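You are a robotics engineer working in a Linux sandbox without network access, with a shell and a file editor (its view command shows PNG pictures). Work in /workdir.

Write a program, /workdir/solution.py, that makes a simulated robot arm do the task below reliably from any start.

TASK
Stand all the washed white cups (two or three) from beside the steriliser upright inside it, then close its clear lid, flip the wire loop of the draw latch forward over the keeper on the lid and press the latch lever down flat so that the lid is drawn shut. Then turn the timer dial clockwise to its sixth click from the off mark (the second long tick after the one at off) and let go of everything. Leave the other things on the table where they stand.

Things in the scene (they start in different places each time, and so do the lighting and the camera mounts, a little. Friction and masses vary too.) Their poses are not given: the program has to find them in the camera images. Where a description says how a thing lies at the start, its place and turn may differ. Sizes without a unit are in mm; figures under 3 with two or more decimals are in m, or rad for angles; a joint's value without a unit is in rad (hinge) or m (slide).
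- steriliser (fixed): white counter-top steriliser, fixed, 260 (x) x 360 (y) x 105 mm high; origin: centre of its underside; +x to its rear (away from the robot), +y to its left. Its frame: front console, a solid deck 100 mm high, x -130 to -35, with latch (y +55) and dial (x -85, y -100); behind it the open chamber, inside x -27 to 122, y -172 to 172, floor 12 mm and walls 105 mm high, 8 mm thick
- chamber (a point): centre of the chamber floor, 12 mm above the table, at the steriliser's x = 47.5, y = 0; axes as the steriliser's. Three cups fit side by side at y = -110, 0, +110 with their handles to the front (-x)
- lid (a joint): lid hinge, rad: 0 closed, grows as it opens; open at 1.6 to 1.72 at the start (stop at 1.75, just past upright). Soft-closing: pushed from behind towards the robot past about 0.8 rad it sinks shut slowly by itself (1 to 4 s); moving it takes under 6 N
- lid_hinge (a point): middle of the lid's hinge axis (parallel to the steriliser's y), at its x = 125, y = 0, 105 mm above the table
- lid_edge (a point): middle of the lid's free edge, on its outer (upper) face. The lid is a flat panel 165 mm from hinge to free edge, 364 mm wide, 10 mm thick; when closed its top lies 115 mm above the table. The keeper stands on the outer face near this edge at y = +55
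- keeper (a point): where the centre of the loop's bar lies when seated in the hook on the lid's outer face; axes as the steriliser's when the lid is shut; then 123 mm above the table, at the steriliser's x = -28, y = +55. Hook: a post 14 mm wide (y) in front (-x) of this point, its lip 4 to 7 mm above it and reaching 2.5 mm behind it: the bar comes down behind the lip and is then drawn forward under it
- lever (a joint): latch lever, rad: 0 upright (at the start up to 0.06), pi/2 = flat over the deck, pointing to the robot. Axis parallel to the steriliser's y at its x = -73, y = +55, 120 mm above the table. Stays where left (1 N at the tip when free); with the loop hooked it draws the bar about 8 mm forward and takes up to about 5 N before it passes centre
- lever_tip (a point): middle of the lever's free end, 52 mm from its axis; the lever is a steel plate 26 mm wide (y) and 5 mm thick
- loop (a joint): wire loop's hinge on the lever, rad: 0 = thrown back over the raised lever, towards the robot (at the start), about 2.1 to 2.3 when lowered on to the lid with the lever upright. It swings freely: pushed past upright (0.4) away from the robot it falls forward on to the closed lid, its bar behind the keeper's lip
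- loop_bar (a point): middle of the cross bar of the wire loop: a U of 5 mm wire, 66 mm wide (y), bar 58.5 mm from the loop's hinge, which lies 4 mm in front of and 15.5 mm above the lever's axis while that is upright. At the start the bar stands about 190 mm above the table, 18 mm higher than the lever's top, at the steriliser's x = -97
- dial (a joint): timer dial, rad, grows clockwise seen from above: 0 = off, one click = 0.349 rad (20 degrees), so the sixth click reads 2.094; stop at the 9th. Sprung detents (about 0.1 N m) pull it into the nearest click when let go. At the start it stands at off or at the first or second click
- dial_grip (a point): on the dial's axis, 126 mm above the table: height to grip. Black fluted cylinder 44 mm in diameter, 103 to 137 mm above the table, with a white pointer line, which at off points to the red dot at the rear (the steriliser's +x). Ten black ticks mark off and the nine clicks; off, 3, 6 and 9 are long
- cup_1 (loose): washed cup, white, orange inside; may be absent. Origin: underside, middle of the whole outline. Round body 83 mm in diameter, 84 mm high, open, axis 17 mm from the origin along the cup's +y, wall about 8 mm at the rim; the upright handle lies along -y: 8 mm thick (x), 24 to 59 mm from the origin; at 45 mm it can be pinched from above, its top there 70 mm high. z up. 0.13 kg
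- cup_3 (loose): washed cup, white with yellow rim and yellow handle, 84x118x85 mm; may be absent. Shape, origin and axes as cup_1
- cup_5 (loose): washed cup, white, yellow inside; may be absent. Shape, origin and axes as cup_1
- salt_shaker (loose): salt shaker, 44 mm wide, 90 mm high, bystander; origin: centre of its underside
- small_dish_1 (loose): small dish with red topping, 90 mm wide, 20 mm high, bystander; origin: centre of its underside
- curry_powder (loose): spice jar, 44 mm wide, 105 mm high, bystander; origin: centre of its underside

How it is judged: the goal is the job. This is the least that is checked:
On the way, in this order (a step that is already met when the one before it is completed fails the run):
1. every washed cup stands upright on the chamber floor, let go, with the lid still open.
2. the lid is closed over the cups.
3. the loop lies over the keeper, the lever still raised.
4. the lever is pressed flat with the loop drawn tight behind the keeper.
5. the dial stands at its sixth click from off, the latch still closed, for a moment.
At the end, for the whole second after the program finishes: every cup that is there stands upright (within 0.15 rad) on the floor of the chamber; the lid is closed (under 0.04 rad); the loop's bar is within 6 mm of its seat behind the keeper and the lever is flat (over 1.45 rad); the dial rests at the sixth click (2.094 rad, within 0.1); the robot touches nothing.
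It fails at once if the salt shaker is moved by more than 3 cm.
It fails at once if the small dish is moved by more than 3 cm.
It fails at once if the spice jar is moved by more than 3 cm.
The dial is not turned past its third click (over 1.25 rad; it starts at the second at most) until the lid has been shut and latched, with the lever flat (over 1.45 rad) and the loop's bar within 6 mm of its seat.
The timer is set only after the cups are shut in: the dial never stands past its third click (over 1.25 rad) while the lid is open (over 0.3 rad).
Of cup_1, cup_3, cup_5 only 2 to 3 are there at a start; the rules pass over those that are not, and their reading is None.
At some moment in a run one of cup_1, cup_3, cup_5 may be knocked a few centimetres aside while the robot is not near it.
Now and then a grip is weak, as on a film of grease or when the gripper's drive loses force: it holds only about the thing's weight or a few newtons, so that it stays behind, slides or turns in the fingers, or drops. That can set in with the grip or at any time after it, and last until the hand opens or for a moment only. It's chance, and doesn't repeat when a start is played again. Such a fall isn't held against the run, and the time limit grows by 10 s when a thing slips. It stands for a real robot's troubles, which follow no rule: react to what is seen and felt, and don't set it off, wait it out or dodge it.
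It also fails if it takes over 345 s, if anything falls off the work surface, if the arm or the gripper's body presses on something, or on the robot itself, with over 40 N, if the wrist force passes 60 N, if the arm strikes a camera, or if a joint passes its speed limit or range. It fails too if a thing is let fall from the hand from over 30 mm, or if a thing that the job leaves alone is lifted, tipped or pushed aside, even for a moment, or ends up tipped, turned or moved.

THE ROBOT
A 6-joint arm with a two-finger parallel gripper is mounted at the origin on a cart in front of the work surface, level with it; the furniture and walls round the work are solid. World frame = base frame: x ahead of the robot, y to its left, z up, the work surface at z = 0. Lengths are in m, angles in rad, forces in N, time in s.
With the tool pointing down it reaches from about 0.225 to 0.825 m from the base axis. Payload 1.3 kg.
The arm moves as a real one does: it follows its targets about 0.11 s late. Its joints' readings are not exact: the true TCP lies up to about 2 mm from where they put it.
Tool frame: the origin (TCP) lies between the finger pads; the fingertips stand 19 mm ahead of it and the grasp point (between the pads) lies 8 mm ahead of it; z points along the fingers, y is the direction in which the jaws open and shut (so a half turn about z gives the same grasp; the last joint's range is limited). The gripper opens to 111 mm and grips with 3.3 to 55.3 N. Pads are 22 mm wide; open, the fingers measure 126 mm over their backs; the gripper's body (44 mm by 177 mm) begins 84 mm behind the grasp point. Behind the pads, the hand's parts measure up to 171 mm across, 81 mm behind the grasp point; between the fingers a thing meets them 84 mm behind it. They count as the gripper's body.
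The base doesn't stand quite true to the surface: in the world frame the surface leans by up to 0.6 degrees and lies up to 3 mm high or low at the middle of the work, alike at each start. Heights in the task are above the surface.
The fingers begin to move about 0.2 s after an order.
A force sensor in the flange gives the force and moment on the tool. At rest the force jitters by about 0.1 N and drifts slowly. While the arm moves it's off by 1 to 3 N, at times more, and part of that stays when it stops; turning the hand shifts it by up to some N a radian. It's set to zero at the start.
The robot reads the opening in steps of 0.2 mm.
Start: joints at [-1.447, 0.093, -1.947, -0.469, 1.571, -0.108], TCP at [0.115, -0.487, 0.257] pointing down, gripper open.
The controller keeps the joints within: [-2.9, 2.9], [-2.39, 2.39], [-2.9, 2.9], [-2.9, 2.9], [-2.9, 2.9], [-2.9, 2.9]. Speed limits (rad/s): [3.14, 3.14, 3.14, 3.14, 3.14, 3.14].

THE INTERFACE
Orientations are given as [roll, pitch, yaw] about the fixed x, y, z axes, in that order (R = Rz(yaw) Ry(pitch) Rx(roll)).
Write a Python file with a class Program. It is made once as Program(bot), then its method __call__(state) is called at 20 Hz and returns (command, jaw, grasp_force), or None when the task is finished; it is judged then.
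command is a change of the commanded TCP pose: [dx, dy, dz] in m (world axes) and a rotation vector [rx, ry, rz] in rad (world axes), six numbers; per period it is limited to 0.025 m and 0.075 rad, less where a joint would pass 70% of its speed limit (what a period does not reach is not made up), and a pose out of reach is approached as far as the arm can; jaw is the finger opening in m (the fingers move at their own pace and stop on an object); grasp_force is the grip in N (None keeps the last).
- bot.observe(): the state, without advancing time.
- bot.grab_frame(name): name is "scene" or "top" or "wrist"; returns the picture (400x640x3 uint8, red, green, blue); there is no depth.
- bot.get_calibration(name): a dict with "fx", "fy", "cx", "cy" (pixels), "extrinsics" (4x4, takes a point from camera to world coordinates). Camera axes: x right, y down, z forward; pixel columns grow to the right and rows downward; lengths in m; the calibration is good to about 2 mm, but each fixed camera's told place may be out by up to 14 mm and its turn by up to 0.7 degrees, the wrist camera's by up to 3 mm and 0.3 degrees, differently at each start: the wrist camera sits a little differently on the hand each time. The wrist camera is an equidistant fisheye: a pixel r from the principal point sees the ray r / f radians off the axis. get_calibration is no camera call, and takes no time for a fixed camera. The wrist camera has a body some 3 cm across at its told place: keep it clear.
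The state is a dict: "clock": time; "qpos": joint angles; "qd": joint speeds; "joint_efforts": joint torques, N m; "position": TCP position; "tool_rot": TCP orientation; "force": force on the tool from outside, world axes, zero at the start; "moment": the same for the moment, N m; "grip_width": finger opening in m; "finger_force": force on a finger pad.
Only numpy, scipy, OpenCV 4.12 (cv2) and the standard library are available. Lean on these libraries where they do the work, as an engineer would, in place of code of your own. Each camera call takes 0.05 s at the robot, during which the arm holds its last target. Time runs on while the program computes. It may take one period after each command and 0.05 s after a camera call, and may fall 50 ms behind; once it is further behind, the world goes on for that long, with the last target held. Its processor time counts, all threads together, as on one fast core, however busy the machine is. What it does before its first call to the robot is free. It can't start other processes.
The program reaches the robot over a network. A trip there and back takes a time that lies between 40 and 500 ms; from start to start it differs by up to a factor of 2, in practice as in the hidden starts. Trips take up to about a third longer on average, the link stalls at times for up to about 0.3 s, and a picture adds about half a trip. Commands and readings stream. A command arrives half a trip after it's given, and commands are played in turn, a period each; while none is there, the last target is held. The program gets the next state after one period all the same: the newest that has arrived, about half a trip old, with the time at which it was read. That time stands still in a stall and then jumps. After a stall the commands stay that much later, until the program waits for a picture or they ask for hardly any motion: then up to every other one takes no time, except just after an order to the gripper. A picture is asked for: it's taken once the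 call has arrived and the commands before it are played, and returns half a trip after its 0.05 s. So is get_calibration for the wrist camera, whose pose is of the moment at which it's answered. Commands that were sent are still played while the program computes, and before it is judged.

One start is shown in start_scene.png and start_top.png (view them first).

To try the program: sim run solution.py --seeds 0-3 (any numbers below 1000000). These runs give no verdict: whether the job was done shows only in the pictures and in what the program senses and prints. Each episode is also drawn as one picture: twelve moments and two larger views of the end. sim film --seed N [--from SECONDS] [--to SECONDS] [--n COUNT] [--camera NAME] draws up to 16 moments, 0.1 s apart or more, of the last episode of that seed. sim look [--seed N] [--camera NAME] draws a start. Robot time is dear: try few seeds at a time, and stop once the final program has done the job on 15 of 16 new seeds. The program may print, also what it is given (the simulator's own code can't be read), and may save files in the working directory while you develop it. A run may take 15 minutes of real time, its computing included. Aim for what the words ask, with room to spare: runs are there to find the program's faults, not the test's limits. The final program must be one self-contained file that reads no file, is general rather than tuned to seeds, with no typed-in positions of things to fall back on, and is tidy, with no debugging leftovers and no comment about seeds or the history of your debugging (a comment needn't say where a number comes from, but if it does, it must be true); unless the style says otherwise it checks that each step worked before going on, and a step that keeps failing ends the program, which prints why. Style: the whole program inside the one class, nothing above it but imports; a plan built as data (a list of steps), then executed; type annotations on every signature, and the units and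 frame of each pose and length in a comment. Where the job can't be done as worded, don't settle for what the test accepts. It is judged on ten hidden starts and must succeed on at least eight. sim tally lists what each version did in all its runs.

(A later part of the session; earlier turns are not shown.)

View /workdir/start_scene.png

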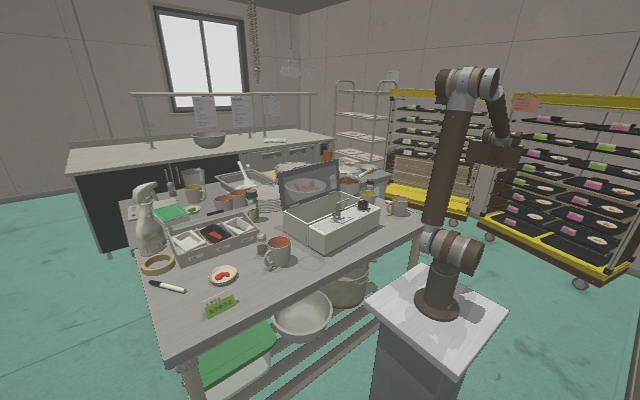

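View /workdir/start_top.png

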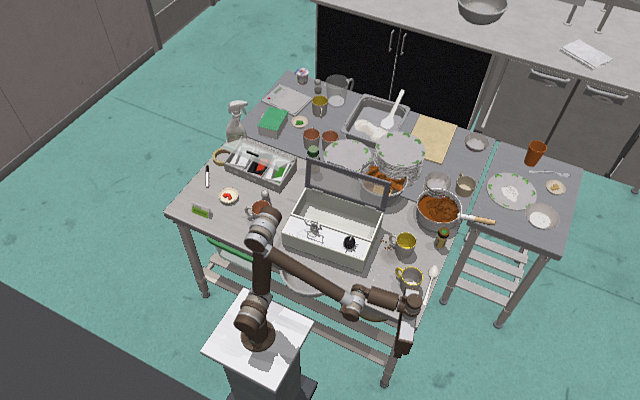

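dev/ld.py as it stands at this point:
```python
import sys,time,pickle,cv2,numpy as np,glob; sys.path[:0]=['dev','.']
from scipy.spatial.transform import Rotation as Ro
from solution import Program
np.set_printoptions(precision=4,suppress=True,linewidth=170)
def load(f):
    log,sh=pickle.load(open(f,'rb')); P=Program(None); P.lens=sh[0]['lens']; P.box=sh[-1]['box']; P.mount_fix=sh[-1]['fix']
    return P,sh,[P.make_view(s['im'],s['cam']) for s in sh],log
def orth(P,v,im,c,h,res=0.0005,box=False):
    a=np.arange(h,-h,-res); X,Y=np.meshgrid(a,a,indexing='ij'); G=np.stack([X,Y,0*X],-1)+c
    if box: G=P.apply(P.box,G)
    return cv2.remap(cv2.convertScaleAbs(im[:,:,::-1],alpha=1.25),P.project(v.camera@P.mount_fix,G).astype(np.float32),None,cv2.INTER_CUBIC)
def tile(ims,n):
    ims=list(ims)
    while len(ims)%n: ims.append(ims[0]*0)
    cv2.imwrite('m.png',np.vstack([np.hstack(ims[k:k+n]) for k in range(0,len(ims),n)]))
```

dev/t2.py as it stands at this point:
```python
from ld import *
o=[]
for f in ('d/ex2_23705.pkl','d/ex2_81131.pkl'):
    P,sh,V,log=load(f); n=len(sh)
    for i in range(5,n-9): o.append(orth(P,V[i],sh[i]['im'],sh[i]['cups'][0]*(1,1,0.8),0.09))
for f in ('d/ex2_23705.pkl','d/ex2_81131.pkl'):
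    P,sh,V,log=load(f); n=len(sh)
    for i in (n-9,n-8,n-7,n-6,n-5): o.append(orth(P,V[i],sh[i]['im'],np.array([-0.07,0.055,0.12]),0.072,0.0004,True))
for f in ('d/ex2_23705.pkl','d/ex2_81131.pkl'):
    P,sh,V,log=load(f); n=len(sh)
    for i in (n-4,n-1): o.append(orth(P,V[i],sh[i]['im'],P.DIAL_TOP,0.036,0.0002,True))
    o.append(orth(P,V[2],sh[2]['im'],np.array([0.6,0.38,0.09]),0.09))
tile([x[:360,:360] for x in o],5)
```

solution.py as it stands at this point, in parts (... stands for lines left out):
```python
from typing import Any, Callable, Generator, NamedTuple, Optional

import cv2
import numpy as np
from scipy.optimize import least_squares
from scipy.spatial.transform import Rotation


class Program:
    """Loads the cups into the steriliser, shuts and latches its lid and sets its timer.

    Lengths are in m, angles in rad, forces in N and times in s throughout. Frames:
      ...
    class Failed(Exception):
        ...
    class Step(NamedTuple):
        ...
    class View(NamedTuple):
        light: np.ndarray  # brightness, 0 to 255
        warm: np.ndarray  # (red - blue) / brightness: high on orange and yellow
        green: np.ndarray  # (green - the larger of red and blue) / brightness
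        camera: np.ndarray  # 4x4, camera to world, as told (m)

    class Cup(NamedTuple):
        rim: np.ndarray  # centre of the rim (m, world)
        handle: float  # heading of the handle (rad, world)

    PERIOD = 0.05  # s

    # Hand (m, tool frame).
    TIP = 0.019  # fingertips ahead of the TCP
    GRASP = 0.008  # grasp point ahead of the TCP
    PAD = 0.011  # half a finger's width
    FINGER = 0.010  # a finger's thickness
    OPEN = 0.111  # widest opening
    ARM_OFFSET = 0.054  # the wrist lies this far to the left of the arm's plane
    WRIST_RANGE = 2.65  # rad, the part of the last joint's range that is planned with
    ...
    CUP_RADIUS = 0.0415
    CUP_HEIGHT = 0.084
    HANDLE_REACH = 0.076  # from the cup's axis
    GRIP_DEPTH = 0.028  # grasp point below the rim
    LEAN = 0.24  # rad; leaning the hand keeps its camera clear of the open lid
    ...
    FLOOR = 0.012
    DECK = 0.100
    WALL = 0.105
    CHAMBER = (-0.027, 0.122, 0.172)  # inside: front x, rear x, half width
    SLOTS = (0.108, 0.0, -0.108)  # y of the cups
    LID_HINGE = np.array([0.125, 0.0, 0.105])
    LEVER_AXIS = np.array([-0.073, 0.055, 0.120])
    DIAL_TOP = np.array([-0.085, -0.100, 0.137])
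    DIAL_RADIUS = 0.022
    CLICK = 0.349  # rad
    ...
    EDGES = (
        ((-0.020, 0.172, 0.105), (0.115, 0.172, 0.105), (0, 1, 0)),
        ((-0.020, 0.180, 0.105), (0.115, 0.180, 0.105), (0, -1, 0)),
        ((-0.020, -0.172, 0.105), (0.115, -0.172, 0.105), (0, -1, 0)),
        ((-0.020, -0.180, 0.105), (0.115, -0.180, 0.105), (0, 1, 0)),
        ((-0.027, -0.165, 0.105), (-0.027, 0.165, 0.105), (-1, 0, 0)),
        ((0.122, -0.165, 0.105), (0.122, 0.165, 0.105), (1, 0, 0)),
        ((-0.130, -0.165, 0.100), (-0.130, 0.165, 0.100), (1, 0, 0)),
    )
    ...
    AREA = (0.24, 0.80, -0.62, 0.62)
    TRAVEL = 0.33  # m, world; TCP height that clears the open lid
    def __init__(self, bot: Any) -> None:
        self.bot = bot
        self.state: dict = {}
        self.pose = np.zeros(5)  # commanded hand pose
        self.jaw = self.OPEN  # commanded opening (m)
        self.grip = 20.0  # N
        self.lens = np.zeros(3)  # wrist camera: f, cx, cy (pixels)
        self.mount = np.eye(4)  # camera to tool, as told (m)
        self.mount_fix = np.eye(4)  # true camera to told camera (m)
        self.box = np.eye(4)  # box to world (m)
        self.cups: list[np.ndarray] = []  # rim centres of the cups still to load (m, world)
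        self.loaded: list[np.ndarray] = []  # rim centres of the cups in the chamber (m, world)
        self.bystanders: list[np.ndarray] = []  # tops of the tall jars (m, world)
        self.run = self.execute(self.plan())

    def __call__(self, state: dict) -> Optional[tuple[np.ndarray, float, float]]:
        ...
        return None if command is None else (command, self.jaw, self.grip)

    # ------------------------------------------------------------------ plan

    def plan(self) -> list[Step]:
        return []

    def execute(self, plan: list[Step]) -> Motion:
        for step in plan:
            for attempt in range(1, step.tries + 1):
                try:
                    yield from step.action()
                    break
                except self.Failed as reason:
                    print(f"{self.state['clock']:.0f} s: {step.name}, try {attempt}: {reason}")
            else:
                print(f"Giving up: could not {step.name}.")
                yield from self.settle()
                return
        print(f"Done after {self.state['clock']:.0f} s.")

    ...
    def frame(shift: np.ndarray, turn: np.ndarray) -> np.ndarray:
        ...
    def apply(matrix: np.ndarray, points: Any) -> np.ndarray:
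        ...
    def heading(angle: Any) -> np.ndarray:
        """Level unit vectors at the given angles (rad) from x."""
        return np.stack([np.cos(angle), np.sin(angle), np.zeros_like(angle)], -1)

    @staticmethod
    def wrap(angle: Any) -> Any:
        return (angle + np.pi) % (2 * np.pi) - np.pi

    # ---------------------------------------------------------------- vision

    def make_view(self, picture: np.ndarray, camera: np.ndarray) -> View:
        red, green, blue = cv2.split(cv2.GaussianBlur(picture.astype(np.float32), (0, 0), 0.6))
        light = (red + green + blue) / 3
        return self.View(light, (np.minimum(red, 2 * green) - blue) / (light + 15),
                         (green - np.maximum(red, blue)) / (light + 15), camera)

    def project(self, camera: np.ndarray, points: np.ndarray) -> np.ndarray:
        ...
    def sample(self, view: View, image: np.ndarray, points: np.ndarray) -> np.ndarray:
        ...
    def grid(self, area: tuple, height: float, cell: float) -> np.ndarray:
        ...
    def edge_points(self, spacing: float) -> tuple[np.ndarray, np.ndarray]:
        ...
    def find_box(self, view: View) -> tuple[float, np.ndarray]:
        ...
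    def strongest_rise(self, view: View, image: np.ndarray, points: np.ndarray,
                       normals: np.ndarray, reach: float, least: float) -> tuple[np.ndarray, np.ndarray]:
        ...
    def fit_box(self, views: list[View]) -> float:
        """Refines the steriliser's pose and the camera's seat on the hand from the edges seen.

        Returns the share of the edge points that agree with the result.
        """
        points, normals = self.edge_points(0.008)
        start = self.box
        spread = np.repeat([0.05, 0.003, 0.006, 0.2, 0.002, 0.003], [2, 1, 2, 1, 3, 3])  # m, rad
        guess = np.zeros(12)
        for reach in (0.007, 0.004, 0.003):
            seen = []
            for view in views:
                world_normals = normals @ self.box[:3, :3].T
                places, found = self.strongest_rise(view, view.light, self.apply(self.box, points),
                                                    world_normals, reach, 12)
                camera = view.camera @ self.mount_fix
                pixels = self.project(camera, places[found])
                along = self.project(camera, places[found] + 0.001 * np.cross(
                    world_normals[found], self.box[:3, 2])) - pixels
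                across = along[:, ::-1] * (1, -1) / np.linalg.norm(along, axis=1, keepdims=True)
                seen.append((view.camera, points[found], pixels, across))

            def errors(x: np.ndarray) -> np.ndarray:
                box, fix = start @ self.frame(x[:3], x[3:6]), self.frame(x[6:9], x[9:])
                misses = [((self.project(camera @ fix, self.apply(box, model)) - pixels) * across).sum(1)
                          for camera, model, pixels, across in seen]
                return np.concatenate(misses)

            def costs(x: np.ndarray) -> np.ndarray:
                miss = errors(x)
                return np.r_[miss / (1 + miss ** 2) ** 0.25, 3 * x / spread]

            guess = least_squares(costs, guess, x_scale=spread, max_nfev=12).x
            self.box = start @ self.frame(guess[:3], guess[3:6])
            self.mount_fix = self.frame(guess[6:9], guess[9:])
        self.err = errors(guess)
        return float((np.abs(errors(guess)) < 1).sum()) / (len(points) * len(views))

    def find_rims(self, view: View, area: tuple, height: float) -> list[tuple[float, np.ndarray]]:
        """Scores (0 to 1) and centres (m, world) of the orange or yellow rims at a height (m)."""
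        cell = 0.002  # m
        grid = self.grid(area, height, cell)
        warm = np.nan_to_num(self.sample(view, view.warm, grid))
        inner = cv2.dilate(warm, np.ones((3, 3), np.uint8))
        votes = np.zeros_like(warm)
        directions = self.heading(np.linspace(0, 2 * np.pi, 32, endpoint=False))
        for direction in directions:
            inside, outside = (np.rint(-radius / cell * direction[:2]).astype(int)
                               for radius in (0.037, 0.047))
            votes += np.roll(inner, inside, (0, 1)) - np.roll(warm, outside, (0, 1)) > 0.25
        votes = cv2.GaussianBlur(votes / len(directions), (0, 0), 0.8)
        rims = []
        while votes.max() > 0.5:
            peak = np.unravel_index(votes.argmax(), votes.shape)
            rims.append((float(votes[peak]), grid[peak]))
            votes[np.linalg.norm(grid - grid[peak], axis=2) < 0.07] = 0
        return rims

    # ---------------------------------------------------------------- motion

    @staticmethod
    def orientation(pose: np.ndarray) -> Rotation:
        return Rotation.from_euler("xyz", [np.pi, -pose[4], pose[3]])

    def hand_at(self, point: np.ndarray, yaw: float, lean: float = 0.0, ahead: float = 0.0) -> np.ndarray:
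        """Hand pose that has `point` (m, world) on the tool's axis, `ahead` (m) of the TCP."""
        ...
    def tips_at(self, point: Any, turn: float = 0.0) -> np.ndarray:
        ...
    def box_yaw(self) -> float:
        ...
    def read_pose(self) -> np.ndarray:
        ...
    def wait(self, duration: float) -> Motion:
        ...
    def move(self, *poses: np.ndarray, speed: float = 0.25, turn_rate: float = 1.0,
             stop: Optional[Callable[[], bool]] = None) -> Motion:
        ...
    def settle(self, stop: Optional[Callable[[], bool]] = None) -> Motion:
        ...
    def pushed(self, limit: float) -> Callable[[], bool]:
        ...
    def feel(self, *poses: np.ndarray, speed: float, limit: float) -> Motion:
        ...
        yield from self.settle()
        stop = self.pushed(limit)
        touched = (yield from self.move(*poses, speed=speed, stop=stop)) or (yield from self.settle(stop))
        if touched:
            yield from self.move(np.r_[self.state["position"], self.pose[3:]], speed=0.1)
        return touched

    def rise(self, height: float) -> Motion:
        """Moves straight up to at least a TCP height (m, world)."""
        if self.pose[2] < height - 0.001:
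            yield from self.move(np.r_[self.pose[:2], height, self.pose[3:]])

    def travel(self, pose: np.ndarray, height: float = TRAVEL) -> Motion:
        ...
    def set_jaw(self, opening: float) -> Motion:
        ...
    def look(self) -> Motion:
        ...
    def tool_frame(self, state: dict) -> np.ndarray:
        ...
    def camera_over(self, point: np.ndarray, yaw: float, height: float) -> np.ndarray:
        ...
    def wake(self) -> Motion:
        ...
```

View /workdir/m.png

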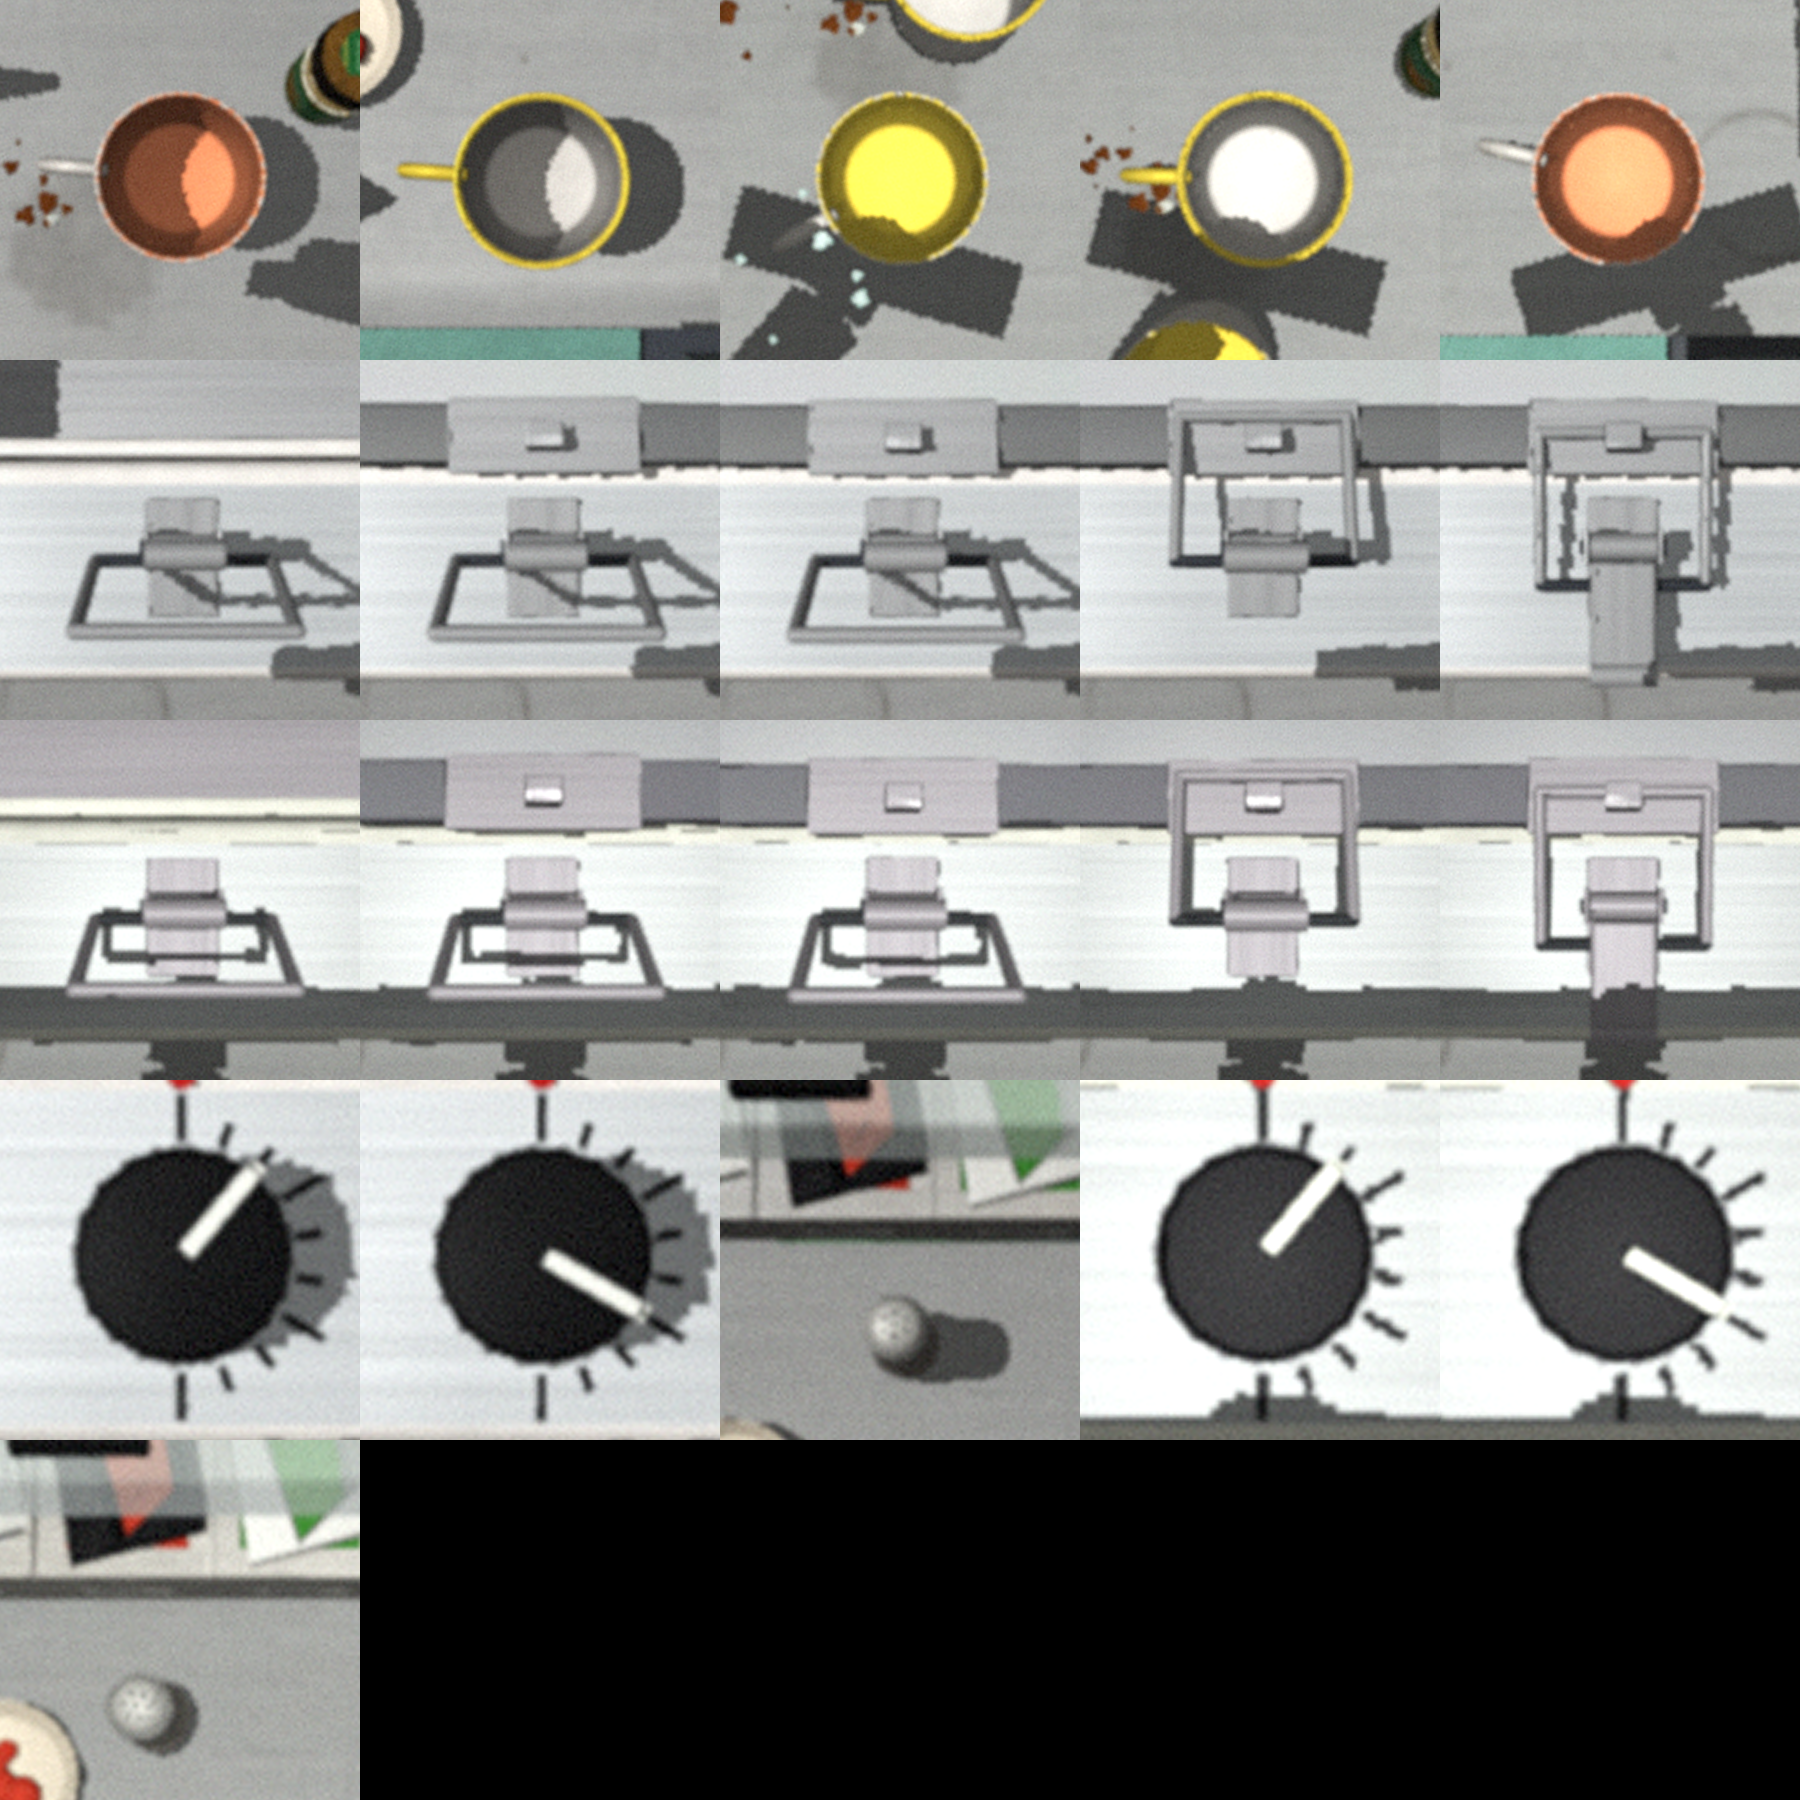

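```bash
cd /workdir; python3 - <<'E'
s=open('solution.py').read()
s=s.replace('''        handle: float  # heading of the handle (rad, world)
''','''        radius: float  # of the rim's coloured part as seen (m)
        handle: float  # heading of the handle (rad, world)
''')
s=s.replace('''        self.cups: list[np.ndarray] = []  # rim centres of the cups still to load (m, world)
        self.loaded: list[np.ndarray] = []  # rim centres of the cups in the chamber (m, world)
''','''        self.cups: list[Program.Cup] = []  # the upright cups, as last seen
        self.count = 0  # how many cups there are
''')
s=s.replace('''        return []

    def execute''','''        return [
            self.Step("take up the arm", self.wake, 1),
            self.Step("find the steriliser and the cups", self.survey, 2),
            self.Step("load the first cup", self.load_cup, 4),
            self.Step("load the second cup", self.load_cup, 4),
            self.Step("load the third cup", self.load_cup, 4),
            self.Step("get every cup into the chamber", self.check_load, 3),
            self.Step("close the lid", self.close_lid, 3),
            self.Step("flip the loop over the keeper", self.flip_loop, 3),
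            self.Step("press the lever flat", self.press_lever, 3),
            self.Step("set the timer", self.set_timer, 5),
            self.Step("withdraw", self.withdraw, 1),
        ]

    def execute''')
s=s.replace("        self.err = errors(guess)\n","")
s=s.replace("warm = np.nan_to_num(self.sample(view, view.warm, grid))","warm = np.nan_to_num(self.sample(view, view.warm, grid))").replace("for radius in (0.037, 0.047))","for radius in (0.0385, 0.048))")
s=s.replace("(np.minimum(red, 2 * green) - blue) / (light + 15),\n","np.maximum(np.minimum(red, 2 * green) - blue, 0) / (light + 15),\n")
s=s.replace('''    # ---------------------------------------------------------------- motion
''','''    def fit_rim(self, view: View, guess: np.ndarray) -> Optional[tuple[np.ndarray, float]]:
        """Centre (m, world) and radius (m) of the rim near `guess`, taken to lie at its height."""
        rays = self.heading(np.linspace(0, 2 * np.pi, 72, endpoint=False))
        circle = np.r_[guess[:2], self.CUP_RADIUS]
        for reach in (0.008, 0.003):
            ring = np.r_[circle[:2], guess[2]] + circle[2] * rays
            places, found = self.strongest_rise(view, view.warm, ring, -rays, reach, 0.1)
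            if found.sum() < 25:
                return None
            fit = least_squares(lambda c: np.linalg.norm(places[found, :2] - c[:2], axis=1) - c[2],
                                circle, loss="cauchy", f_scale=0.0007, x_scale=0.001)
            circle = fit.x
        if (np.abs(fit.fun) < 0.001).sum() < 25:
            return None
        return np.r_[circle[:2], guess[2]], float(circle[2])

    def find_handle(self, views: list[View], rim: np.ndarray) -> float:
        """Heading (rad, world) of the light or yellow strip that stands out from a cup."""
        angles = np.radians(np.arange(0, 360, 2))
        radii = np.linspace(0.048, 0.070, 12)
        below = 0.014 + 20 * (radii - 0.052) ** 2  # m; the handle's top arches down outwards
        spine = rim + self.heading(angles)[:, None] * radii[:, None] - np.outer(below, [0, 0, 1])
        aside = 0.0065 * self.heading(angles + np.pi / 2)[:, None]
        score = np.zeros(len(angles))
        for view in views:
            for image, most in ((np.log(view.light + 10), 0.15), (view.warm / 2, 0.25)):
                middle, left, right = (self.sample(view, image, spine + side * aside) for side in (0, 1, -1))
                score += np.clip(np.nan_to_num(middle - np.maximum(left, right)), -0.03, most).mean(1)
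        self.dbg = score
        return float(angles[score.argmax()])

    def see_cups(self, views: list[View], area: tuple) -> list[Cup]:
        """The upright cups that most of the views agree on, in an area (m, world) of the surface."""
        sightings = []
        for view in views:
            for score, rough in self.find_rims(view, area, self.box[2, 3] + self.CUP_HEIGHT + 0.005):
                local = self.to_box(rough)
                local[2] = self.CUP_HEIGHT + self.FLOOR * self.in_chamber(rough)
                rough = self.apply(self.box, local)
                rim = self.fit_rim(view, rough)
                if rim is not None and abs(rim[1] - self.CUP_RADIUS) < 0.003:
                    sightings.append((np.linalg.norm(view.camera[:2, 3] - rough[:2]), *rim))
        cups = []
        for _, rim, radius in sorted(sightings, key=lambda sighting: sighting[0]):
            agreeing = sum(np.linalg.norm(rim - other[1]) < 0.01 for other in sightings)
            if agreeing >= min(2, len(views)) and all(np.linalg.norm(rim - cup.rim) > 0.06 for cup in cups):
                cups.append(self.Cup(rim, radius, self.find_handle(views, rim)))
        return cups

    def held_rim(self, view: View, expected: np.ndarray, radius: float) -> Optional[np.ndarray]:
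        """Centre (m, world) of the rim of the cup in the hand, which may have slid down."""
        rays = self.heading(np.linspace(0, 2 * np.pi, 72, endpoint=False))
        centres = expected - np.outer(np.arange(-0.01, 0.045, 0.002), [0, 0, 1])
        inner, outer = (self.sample(view, view.warm, centres[:, None] + (radius + side) * rays)
                        for side in (-0.0015, 0.0015))
        fit = self.fit_rim(view, centres[np.nan_to_num(inner - outer).mean(1).argmax()])
        if fit is None:
            return None
        eye = (view.camera @ self.mount_fix)[:3, 3]
        return eye + (fit[0] - eye) * radius / fit[1]

    def lid_shut(self, view: View) -> bool:
        """Whether the dark frame of the lid's free edge is seen lying on the front wall."""
        across = np.r_[np.linspace(-0.165, 0.005, 25), np.linspace(0.105, 0.165, 10)]
        edge = self.apply(self.box, [(-0.040, y, self.WALL) for y in across])
        forward = np.tile(-self.box[:3, 0], (len(edge), 1))
        places, found = self.strongest_rise(view, view.light, edge, forward, 0.008, 12)
        frame, deck = (self.sample(view, view.light, (edge + side * forward)[None]) for side in (-0.014, 0.005))
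        self.dbg = (found.mean(), np.median(((places - edge) * forward).sum(1)[found]), np.median(frame / deck))
        return bool(found.mean() > 0.5 and np.median(frame / deck) < 0.8
                    and abs(np.median(((places - edge) * forward).sum(1)[found])) < 0.003)

    def loop_down(self, view: View) -> bool:
        """Whether both legs of the loop are seen reaching across the white deck to the lid."""
        contrasts = []
        for side in (-1, 1):
            y = self.LEVER_AXIS[1] + side * 0.033 + np.arange(-0.016, 0.0161, 0.001)
            strip = [[(x, across, 0.124) for across in y] for x in np.linspace(-0.066, -0.048, 10)]
            profile = np.median(self.sample(view, view.light, self.apply(self.box, strip)), axis=0)
            contrasts.append(profile[14:19].min() / min(profile[:14].max(), profile[19:].max()))
        self.dbg = contrasts
        return max(contrasts) < 0.88

    def read_dial(self, view: View) -> tuple[np.ndarray, float]:
        """Centre of the dial's top (m, box) and its pointer's angle, clockwise from off (rad)."""
        angles = np.radians(np.arange(0, 360, 2))
        rays = self.heading(self.box_yaw() - angles)
        top = self.apply(self.box, self.DIAL_TOP)
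        places, found = self.strongest_rise(view, view.light, top + self.DIAL_RADIUS * rays, rays, 0.005, 12)
        if found.mean() < 0.5:
            raise self.Failed("the dial is not to be seen")
        top[:2] = least_squares(lambda c: np.linalg.norm(places[found, :2] - c[:2], axis=1) - c[2],
                                np.r_[top[:2], self.DIAL_RADIUS], loss="cauchy", f_scale=0.0005,
                                x_scale=0.001).x[:2]
        spokes = self.sample(view, view.light, top + rays[:, None] * np.linspace(0.008, 0.018, 8)[:, None]).mean(1)
        if spokes.max() < 1.5 * np.median(spokes):
            raise self.Failed("the dial's pointer is not to be seen")
        weights = np.maximum(spokes - (spokes.max() + np.median(spokes)) / 2, 0)
        pointer = np.angle((weights * np.exp(1j * angles)).sum())
        return self.to_box(top), float(self.wrap(pointer - np.pi / 2) + np.pi / 2)

    # ---------------------------------------------------------------- motion
''')
s=s.replace('''    # ---------------------------------------------------------------- vision
''','''    def to_box(self, points: np.ndarray) -> np.ndarray:
        """Points (m) from the world frame into the box frame."""
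        return self.apply(np.linalg.inv(self.box), points)

    def in_chamber(self, point: np.ndarray) -> bool:
        """Whether a point (m, world) lies over the chamber's floor."""
        x, y, _ = self.to_box(point)
        return bool(self.CHAMBER[0] < x < self.CHAMBER[1] and abs(y) < self.CHAMBER[2])

    @staticmethod
    def around(point: np.ndarray, reach: float) -> tuple[float, float, float, float]:
        """The square area (m, world) within `reach` (m) of a point."""
        return point[0] - reach, point[0] + reach, point[1] - reach, point[1] + reach

    # ---------------------------------------------------------------- vision
''')
s=s.replace('''    def rise(self''','''    def probe(self, depth: float, limit: float) -> Motion:
        """Lowers the hand by up to `depth` (m) until a force (N) is met; returns whether it was.

        The target never runs more than 2 mm ahead of the reading, however late that comes.
        """
        yield from self.settle()
        stop, bottom = self.pushed(limit), self.pose[2] - depth
        for _ in range(round(15.0 / self.PERIOD)):
            if stop():
                return True
            if self.state["position"][2] < bottom + 0.0005:
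                break
            step = 0.0004 * (self.pose[2] > max(bottom, self.state["position"][2] - 0.002))
            self.pose[2] -= step
            yield np.array([0, 0, -step, 0, 0, 0])
        return False

    def rise(self''')
s+='''
    def scan(self) -> Motion:
        """Returns views of the right, the middle and the left of the work from high above."""
        views = {}
        for y in sorted((-0.33, 0.0, 0.33), reverse=bool(self.pose[1] > 0)):
            yield from self.travel(np.array([0.45, y, 0.42, 0.0, 0.0]))
            views[y] = yield from self.look()
        return [views[y] for y in sorted(views)]

    def survey(self) -> Motion:
        views = yield from self.scan()
        score, self.box = self.find_box(views[1])
        if score < 0.4:
            raise self.Failed("the steriliser is not to be seen")
        # Views with the hand turned tell the camera's seat apart from the steriliser's place.
        turned = []
        for turn in (0.9, -0.9):
            yield from self.travel(self.camera_over(self.apply(self.box, [-0.03, 0, 0]),
                                                    self.box_yaw() + turn, self.TRAVEL))
            turned.append((yield from self.look()))
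        if self.fit_box(views + turned) < 0.4:
            raise self.Failed("the steriliser's edges do not fit its shape")
        self.cups = self.see_cups(views, self.AREA)
        self.count = len(self.cups)
        if not 2 <= self.count <= 3:
            raise self.Failed(f"{self.count} cups are to be seen, not two or three")

    def find_cups(self) -> Motion:
        """Looks the whole surface over for cups."""
        self.jaw = self.OPEN
        self.cups = self.see_cups((yield from self.scan()), self.AREA)
        self.count = max(self.count, len(self.cups))

    def inspect(self, cup: Cup) -> Motion:
        """Returns the cup as seen afresh from close above, with the hand's shadow cast two ways."""
        bearing = float(np.arctan2(cup.rim[1], cup.rim[0]))
        height = self.TRAVEL if self.in_chamber(cup.rim) else 0.25
        self.cups = [other for other in self.cups if other is not cup]
        for _ in range(2):
            yield from self.travel(self.camera_over(cup.rim, bearing + 0.5, height))
            first = yield from self.look()
            seen = [new for new in self.see_cups([first], self.around(cup.rim, 0.14))
                    if all(np.linalg.norm(new.rim - other.rim) > 0.04 for other in self.cups)]
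            if not seen:
                raise self.Failed("the cup is no longer where it was")
            last, cup = cup, min(seen, key=lambda new: np.linalg.norm(new.rim - cup.rim))
            if np.linalg.norm(cup.rim - last.rim) < 0.012:
                break
        yield from self.move(self.camera_over(cup.rim, bearing - 0.5, height))
        views = [first, (yield from self.look())]
        return cup._replace(handle=self.find_handle(views, cup.rim))

    def clearance(self, rim: np.ndarray, yaw: float) -> float:
        """Least gap (m) between anything near and the hand as it opens round a cup (m, world)."""
        ahead, across = self.heading(yaw), self.heading(yaw + np.pi / 2)
        back = self.CUP_RADIUS + 0.006 + self.FINGER
        fingers = [rim + x * ahead + y * across for x in (-0.02, -0.005, 0.01) for y in (-back, back)]
        body = [rim + x * ahead + y * across for x in (-0.06, 0.002) for y in (-0.089, 0.089)]
        body.append(rim + 0.05 * ahead)  # the camera
        front, rear, half = self.CHAMBER
        along, lengthways = np.linspace(-1, 1, 70), np.linspace(-0.126, 0.126, 50)
        walls = [(x, y * half, 0) for x in (-0.126, front - 0.004, rear + 0.004) for y in along]
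        walls += [(x, y, 0) for x in lengthways for y in (-half - 0.004, half + 0.004)]
        lid = [(x, y * 0.182, 0) for x in (0.125, 0.14, 0.155) for y in along]
        discs = [(fingers, self.apply(self.box, walls), 0.004), (body, self.apply(self.box, lid), 0.0)]
        discs += [(fingers, top[None], 0.022) for top in self.bystanders]
        for cup in self.cups:
            discs.append((fingers, cup.rim[None], self.CUP_RADIUS))
            discs.append((fingers, cup.rim + np.outer((0.05, 0.06, 0.07), self.heading(cup.handle)), 0.006))
        return min(cdist(np.array(hand)[:, :2], centres[:, :2]).min() - radius for hand, centres, radius in discs)

    def choose_grasp(self, cup: Cup) -> float:
        """The hand's yaw (rad, world) for gripping a cup round its body, clear of its handle."""
        bearing = np.arctan2(cup.rim[1], cup.rim[0]) - self.ARM_OFFSET / np.hypot(*cup.rim[:2])
        options = []
        for side in (0, np.pi):
            for offset in np.linspace(-0.7, 0.7, 15):
                wrist = self.wrap(cup.handle + side + offset - bearing)
                if abs(wrist) < self.WRIST_RANGE:
                    gap = self.clearance(cup.rim, bearing + wrist)
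                    options.append((min(gap, 0.02) - 0.008 * abs(offset) - 0.001 * abs(wrist), gap, bearing + wrist))
        _, gap, yaw = max(options)
        if gap < 0:
            raise self.Failed("there is no room for the fingers round the cup")
        return float(yaw)

    def grasp_pose(self, rim: np.ndarray, yaw: float, lift: float = 0.0) -> np.ndarray:
        """Hand pose that holds a cup whose rim is `lift` (m) above `rim` (m, world)."""
        return self.hand_at(rim + (0, 0, lift - self.GRIP_DEPTH), yaw, self.LEAN, self.GRASP)

    def dropped(self) -> bool:
        return self.state["grip_width"] < 2 * self.CUP_RADIUS - 0.012

    def check_hold(self, cup: Cup) -> Motion:
        """Returns how far (m, world) the cup has moved in the hand since it was gripped."""
        view = yield from self.look()
        expected = self.apply(self.tool_frame(self.state), [0, 0, self.GRASP]) + (0, 0, self.GRIP_DEPTH)
        rim = None if self.dropped() else self.held_rim(view, expected, cup.radius)
        if rim is None:
            raise self.Failed("the cup has slipped out of the hand")
        print('hold', rim - expected, self.state['grip_width'], self.state['finger_force'])
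        return rim - expected

    def release(self) -> Motion:
        """Opens the hand a little and lifts it straight off the cup."""
        yield from self.set_jaw(2 * self.CUP_RADIUS + 0.009)
        yield from self.move(self.pose + (0, 0, 0.06, 0, 0), speed=0.1)

    def pick(self, cup: Cup) -> Motion:
        """Grips a cup and lifts it just off its support; returns it as last seen standing."""
        yaw = self.choose_grasp(cup)
        self.jaw, self.grip = 2 * self.CUP_RADIUS + 0.014, 20.0
        above = self.grasp_pose(cup.rim, yaw, 0.075)
        yield from self.travel(above, self.pose[2])
        fit = self.fit_rim((yield from self.look()), cup.rim)
        if fit is None:
            raise self.Failed("the cup has moved")
        print('pre', fit[0] - cup.rim, fit[1], cup.radius, 'handle', cup.handle, 'yaw', yaw, 'gap', self.clearance(cup.rim, yaw))
        cup = cup._replace(rim=fit[0], radius=fit[1])
        if (yield from self.feel(self.grasp_pose(cup.rim, yaw, 0.055), self.grasp_pose(cup.rim, yaw),
                                 speed=0.05, limit=7)):
            raise self.Failed("a finger has met something beside the cup")
        yield from self.set_jaw(0.0)
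        if abs(self.state["grip_width"] - 2 * self.CUP_RADIUS) > 0.007:
            yield from self.release()
            raise self.Failed("the fingers have not closed on the cup's body")
        yield from self.move(self.grasp_pose(cup.rim, yaw, 0.015), speed=0.06)
        shift = yield from self.check_hold(cup)
        if shift[2] < -0.007:
            yield from self.probe(0.015, 3)
            yield from self.release()
            raise self.Failed("the cup slides in the fingers")
        return cup

    def place(self, cup: Cup, slot: float) -> Motion:
        """Carries the cup in the hand to a place (m, box y) in the chamber and stands it there."""
        handle_to_rear = np.cos(cup.handle - self.pose[3]) > 0
        x = 0.031 if handle_to_rear else 0.061
        rim = self.apply(self.box, [x, slot, self.FLOOR + self.CUP_HEIGHT])
        lift = self.WALL - self.FLOOR + 0.035
        above = self.grasp_pose(rim, self.box_yaw(), lift)
        path = [np.r_[self.pose[:2], above[2], self.pose[3:]]]
        if not self.in_chamber(cup.rim):
            # The cup comes in over a side wall, between the latch and the open lid.
            side = np.sign(self.to_box(cup.rim)[1])
            gate = self.apply(self.box, [0.031, side * 0.24, self.FLOOR + self.CUP_HEIGHT])
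            path.append(self.grasp_pose(gate, self.box_yaw(), lift))
        if (yield from self.move(*path, above, speed=0.2, stop=self.dropped)):
            raise self.Failed("the cup has slipped out of the hand")
        shift = yield from self.check_hold(cup)
        rim = rim - shift * (1, 1, shift[2] < -0.004)
        yield from self.feel(self.grasp_pose(rim, self.box_yaw(), lift - 0.015),
                             self.grasp_pose(rim, self.box_yaw(), 0.006), speed=0.07, limit=7)
        t = yield from self.probe(0.02, 3)
        print('touch', t, self.state['position'][2] - self.grasp_pose(rim, self.box_yaw())[2])
        yield from self.release()

    def load_cup(self) -> Motion:
        """Stands one more cup in the chamber, if any is left outside."""
        if len(self.cups) < self.count:
            yield from self.find_cups()
        inside = [cup for cup in self.cups if self.in_chamber(cup.rim)]
        outside = [cup for cup in self.cups if not self.in_chamber(cup.rim)]
        if not outside:
            return
        cup = max(outside, key=lambda cup: cup.rim[1])
        free = [y for y in self.SLOTS if all(abs(self.to_box(other.rim)[1] - y) > 0.097 for other in inside)]
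        slot = min(free, key=lambda y: abs(self.to_box(cup.rim)[1] - y))
        try:
            cup = yield from self.pick((yield from self.inspect(cup)))
            yield from self.place(cup, slot)
        except self.Failed:
            yield from self.release()
            raise
        if (yield from self.see_chamber()) <= len(inside):
            raise self.Failed("the cup does not stand in the chamber")

    def see_chamber(self) -> Motion:
        """Looks into the chamber; returns the number of cups that stand in it."""
        middle = self.apply(self.box, [0.03, 0, 0])
        yield from self.travel(self.camera_over(middle, self.box_yaw(), self.TRAVEL))
        self.jaw = self.OPEN
        seen = self.see_cups([(yield from self.look())], self.around(middle, 0.22))
        inside = [cup for cup in seen if self.in_chamber(cup.rim)]
        print('chamber', [(self.to_box(c.rim), round(c.radius, 4), round(c.handle - self.box_yaw(), 2)) for c in inside])
        self.cups = inside + [cup for cup in self.cups if not self.in_chamber(cup.rim)]
        return len(inside)

    def check_load(self) -> Motion:
        if sum(self.in_chamber(cup.rim) for cup in self.cups) < self.count:
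            yield from self.load_cup()
            raise self.Failed("not every cup stands in the chamber")

    def close_lid(self) -> Motion:
        def behind(angle: float) -> np.ndarray:
            """Hand pose with the fingertips' front edge on the lid's outer face (rad)."""
            up, out = np.array([-np.cos(angle), 0, np.sin(angle)]), np.array([np.sin(angle), 0, np.cos(angle)])
            return self.tips_at(self.LID_HINGE + 0.14 * up + 0.01 * out + (self.PAD, -0.02, 0))

        self.jaw = 0.0
        yield from self.travel(behind(1.92))
        yield from self.feel(*map(behind, np.linspace(1.92, 0.6, 14)), speed=0.07, limit=15)
        yield from self.travel(self.camera_over(self.apply(self.box, [-0.14, 0, 0]), self.box_yaw(), 0.25), 0.27)
        shut = 0
        for _ in range(8):
            shut = shut + 1 if self.lid_shut((yield from self.look())) else 0
            print('lid', self.dbg)
            if shut == 2:
                return
            yield from self.wait(0.5)
        raise self.Failed("the lid has not sunk shut")

    def see_loop_down(self) -> Motion:
        """Returns whether the loop lies forward over the keeper."""
        over = self.apply(self.box, self.LEVER_AXIS + (0.015, 0, 0))
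        yield from self.travel(self.camera_over(over, self.box_yaw(), 0.23), 0.23)
        r = self.loop_down((yield from self.look()))
        print('loop', self.dbg)
        return r

    def flip_loop(self) -> Motion:
        # The fingertips pass between the top of the lever and the top of the loop's bar.
        y, z = self.LEVER_AXIS[1], 0.181
        yield from self.travel(self.tips_at([-0.130, y, z]), 0.24)
        yield from self.feel(self.tips_at([-0.062, y, z]), speed=0.04, limit=8)
        if not (yield from self.see_loop_down()):
            raise self.Failed("the loop does not lie over the keeper")

    def press_lever(self) -> Motion:
        def behind(angle: float) -> np.ndarray:
            """Hand pose with the fingertips' front edge on the back of the lever (rad)."""
            up, out = np.array([-np.sin(angle), 0, np.cos(angle)]), np.array([np.cos(angle), 0, np.sin(angle)])
            return self.tips_at(self.LEVER_AXIS + (0.04 + 0.004 * angle) * up + 0.0025 * out + (self.PAD, 0, 0))

        yield from self.travel(behind(0.0) + np.r_[0.01 * self.box[:3, 0], 0, 0], 0.23)
        if (yield from self.feel(*map(behind, np.linspace(0, 1.4, 12)), speed=0.025, limit=20)):
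            raise self.Failed("the lever is stuck")
        touched = yield from self.probe(0.013, 6)
        height = self.to_box(self.state["position"])[2] - self.TIP
        print('lever', touched, height)
        if not touched or height > self.LEVER_AXIS[2] + 0.009:
            raise self.Failed("the lever does not lie flat")
        if not (yield from self.see_loop_down()):
            raise self.Failed("the loop has left the keeper")

    def see_dial(self) -> Motion:
        """Returns the centre of the dial's top (m, box) and the number of its click."""
        yield from self.travel(self.camera_over(self.apply(self.box, self.DIAL_TOP), self.box_yaw(), 0.19), 0.19)
        top, pointer = self.read_dial((yield from self.look()))
        print('dial', top, pointer / self.CLICK)
        return top, pointer

    def set_timer(self) -> Motion:
        goal = 6 * self.CLICK
        self.jaw, self.grip = 2 * self.DIAL_RADIUS + 0.016, 14.0
        top, pointer = yield from self.see_dial()
        turn = goal - pointer
        tips = np.r_[top[:2], 0.120]
        yield from self.travel(self.tips_at(tips + (0, 0, 0.03), turn / 2), 0.19)
        if (yield from self.feel(self.tips_at(tips, turn / 2), speed=0.04, limit=8)):
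            raise self.Failed("a finger has landed on the dial")
        yield from self.set_jaw(0.0)
        yield from self.move(self.tips_at(tips, -turn / 2), turn_rate=0.6)
        yield from self.settle()
        yield from self.set_jaw(2 * self.DIAL_RADIUS + 0.016)
        yield from self.move(self.tips_at(tips + (0, 0, 0.03), -turn / 2), speed=0.1)
        _, pointer = yield from self.see_dial()
        if abs(pointer - goal) > 0.08:
            raise self.Failed(f"the dial stands at click {pointer / self.CLICK:.1f}")

    def withdraw(self) -> Motion:
        yield from self.rise(self.TRAVEL)
        yield from self.settle()
'''
s=s.replace("from scipy.spatial.transform","from scipy.spatial.distance import cdist\nfrom scipy.spatial.transform")
open('solution.py','w').write(s)
E
cat > dev/t3.py <<'E'
from ld import *
for f in ('d/ex2_23705.pkl','d/ex2_81131.pkl'):
    P,sh,V,log=load(f); n=len(sh)
    for v in V[:3]: print([(round(a,2),b) for a,b in P.find_rims(v,P.AREA,0.085)])
    t=time.time();print(P.see_cups(V[:3],P.AREA),time.time()-t)
    for i in range(5,n-9):
        print(P.see_cups([V[i]],P.around(sh[i]['cups'][0],0.09)), np.sort(P.dbg)[[-1,-12,-20]])
    for i in (n-9,n-8,n-7,n-6,n-5): print(P.lid_shut(V[i]),np.array(P.dbg),P.loop_down(V[i]),np.array(P.dbg))
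    for i in (n-4,n-1): print(P.read_dial(V[i]))
E
python3 dev/t3.py
cat > dev/run.sh <<'E'
#!/bin/bash
cd /workdir; (cat solution.py dev/rec.txt; echo "NAME='$1'"; echo "Program=_Rec") > dev/full.py; sim run dev/full.py --seeds $2
E
chmod +x dev/run.sh
```

```text
[(0.98, array([ 0.604, -0.364,  0.085])), (0.87, array([0.39 , 0.364, 0.085]))]
[(0.96, array([ 0.604, -0.362,  0.085])), (0.95, array([0.39 , 0.36 , 0.085]))]
[(0.96, array([0.39 , 0.36 , 0.085])), (0.89, array([ 0.604, -0.36 ,  0.085]))]
[Cup(rim=array([ 0.6048, -0.3654,  0.0806]), radius=0.039074508659590966, handle=1.4660765716752369), Cup(rim=array([0.3883, 0.36  , 0.0781]), radius=0.04328389037173767, handle=1.53588974175501)] 0.4540536403656006
[Cup(rim=array([ 0.6057, -0.3649,  0.0806]), radius=0.040037625454261754, handle=1.5009831567151235)] [0.1511 0.0056 0.0013]
[Cup(rim=array([0.3898, 0.3593, 0.0781]), radius=0.0427877136338819, handle=1.5009831567151235)] [ 0.2298 -0.0022 -0.0038]
True [ 1.     -0.0028  0.7167] False [0.9916 0.9985]
True [ 1.     -0.0005  0.5092] False [0.9991 0.9986]
True [1.     0.     0.5106] False [0.9942 0.9969]
True [ 1.     -0.0002  0.5091] True [0.7941 0.5847]
True [ 1.     -0.0003  0.5066] True [0.7131 0.6701]
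(array([-0.0841, -0.1005,  0.137 ]), 0.6964558479392475)
(array([-0.0841, -0.1006,  0.137 ]), 2.084446608770473)
[(1.0, array([ 0.488, -0.312,  0.085])), (0.99, array([0.394, 0.274, 0.085])), (0.94, array([ 0.594, -0.344,  0.085]))]
[(1.0, array([ 0.488, -0.31 ,  0.085])), (0.99, array([0.394, 0.27 , 0.085])), (0.96, array([ 0.594, -0.34 ,  0.085]))]
[(0.99, array([0.394, 0.268, 0.085])), (0.98, array([ 0.488, -0.31 ,  0.085])), (0.89, array([ 0.596, -0.34 ,  0.085]))]
[Cup(rim=array([ 0.4882, -0.3119,  0.0796]), radius=0.039998502770905844, handle=2.129301687433082), Cup(rim=array([ 0.596 , -0.3445,  0.0802]), radius=0.042403740435024276, handle=1.5707963267948966), Cup(rim=array([0.393, 0.267, 0.08 ]), radius=0.039298864218353116, handle=1.3962634015954636)] 0.3168463706970215
[Cup(rim=array([ 0.4889, -0.3125,  0.0797]), radius=0.040542131012549186, handle=2.059488517353309)] [0.1081 0.0183 0.0026]
[Cup(rim=array([ 0.5963, -0.346 ,  0.0802]), radius=0.04236801000551505, handle=1.5707963267948966)] [0.2444 0.01   0.0016]
[Cup(rim=array([0.3947, 0.2671, 0.08  ]), radius=0.04036847522323487, handle=1.3264502315156905)] [0.1505 0.0032 0.0001]
True [ 1.     -0.0028  0.7703] False [0.9966 1.0018]
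True [ 1.     -0.001   0.5421] False [1.0025 0.9997]
True [ 1.     -0.0003  0.5645] False [1.0035 1.0045]
True [ 1.     -0.0003  0.5387] True [0.3836 0.4943]
True [ 1.     -0.0007  0.5619] True [0.4717 0.6971]
(array([-0.0836, -0.1007,  0.137 ]), 0.6983591393495168)
(array([-0.0837, -0.1008,  0.137 ]), 2.0801796581741434)
```

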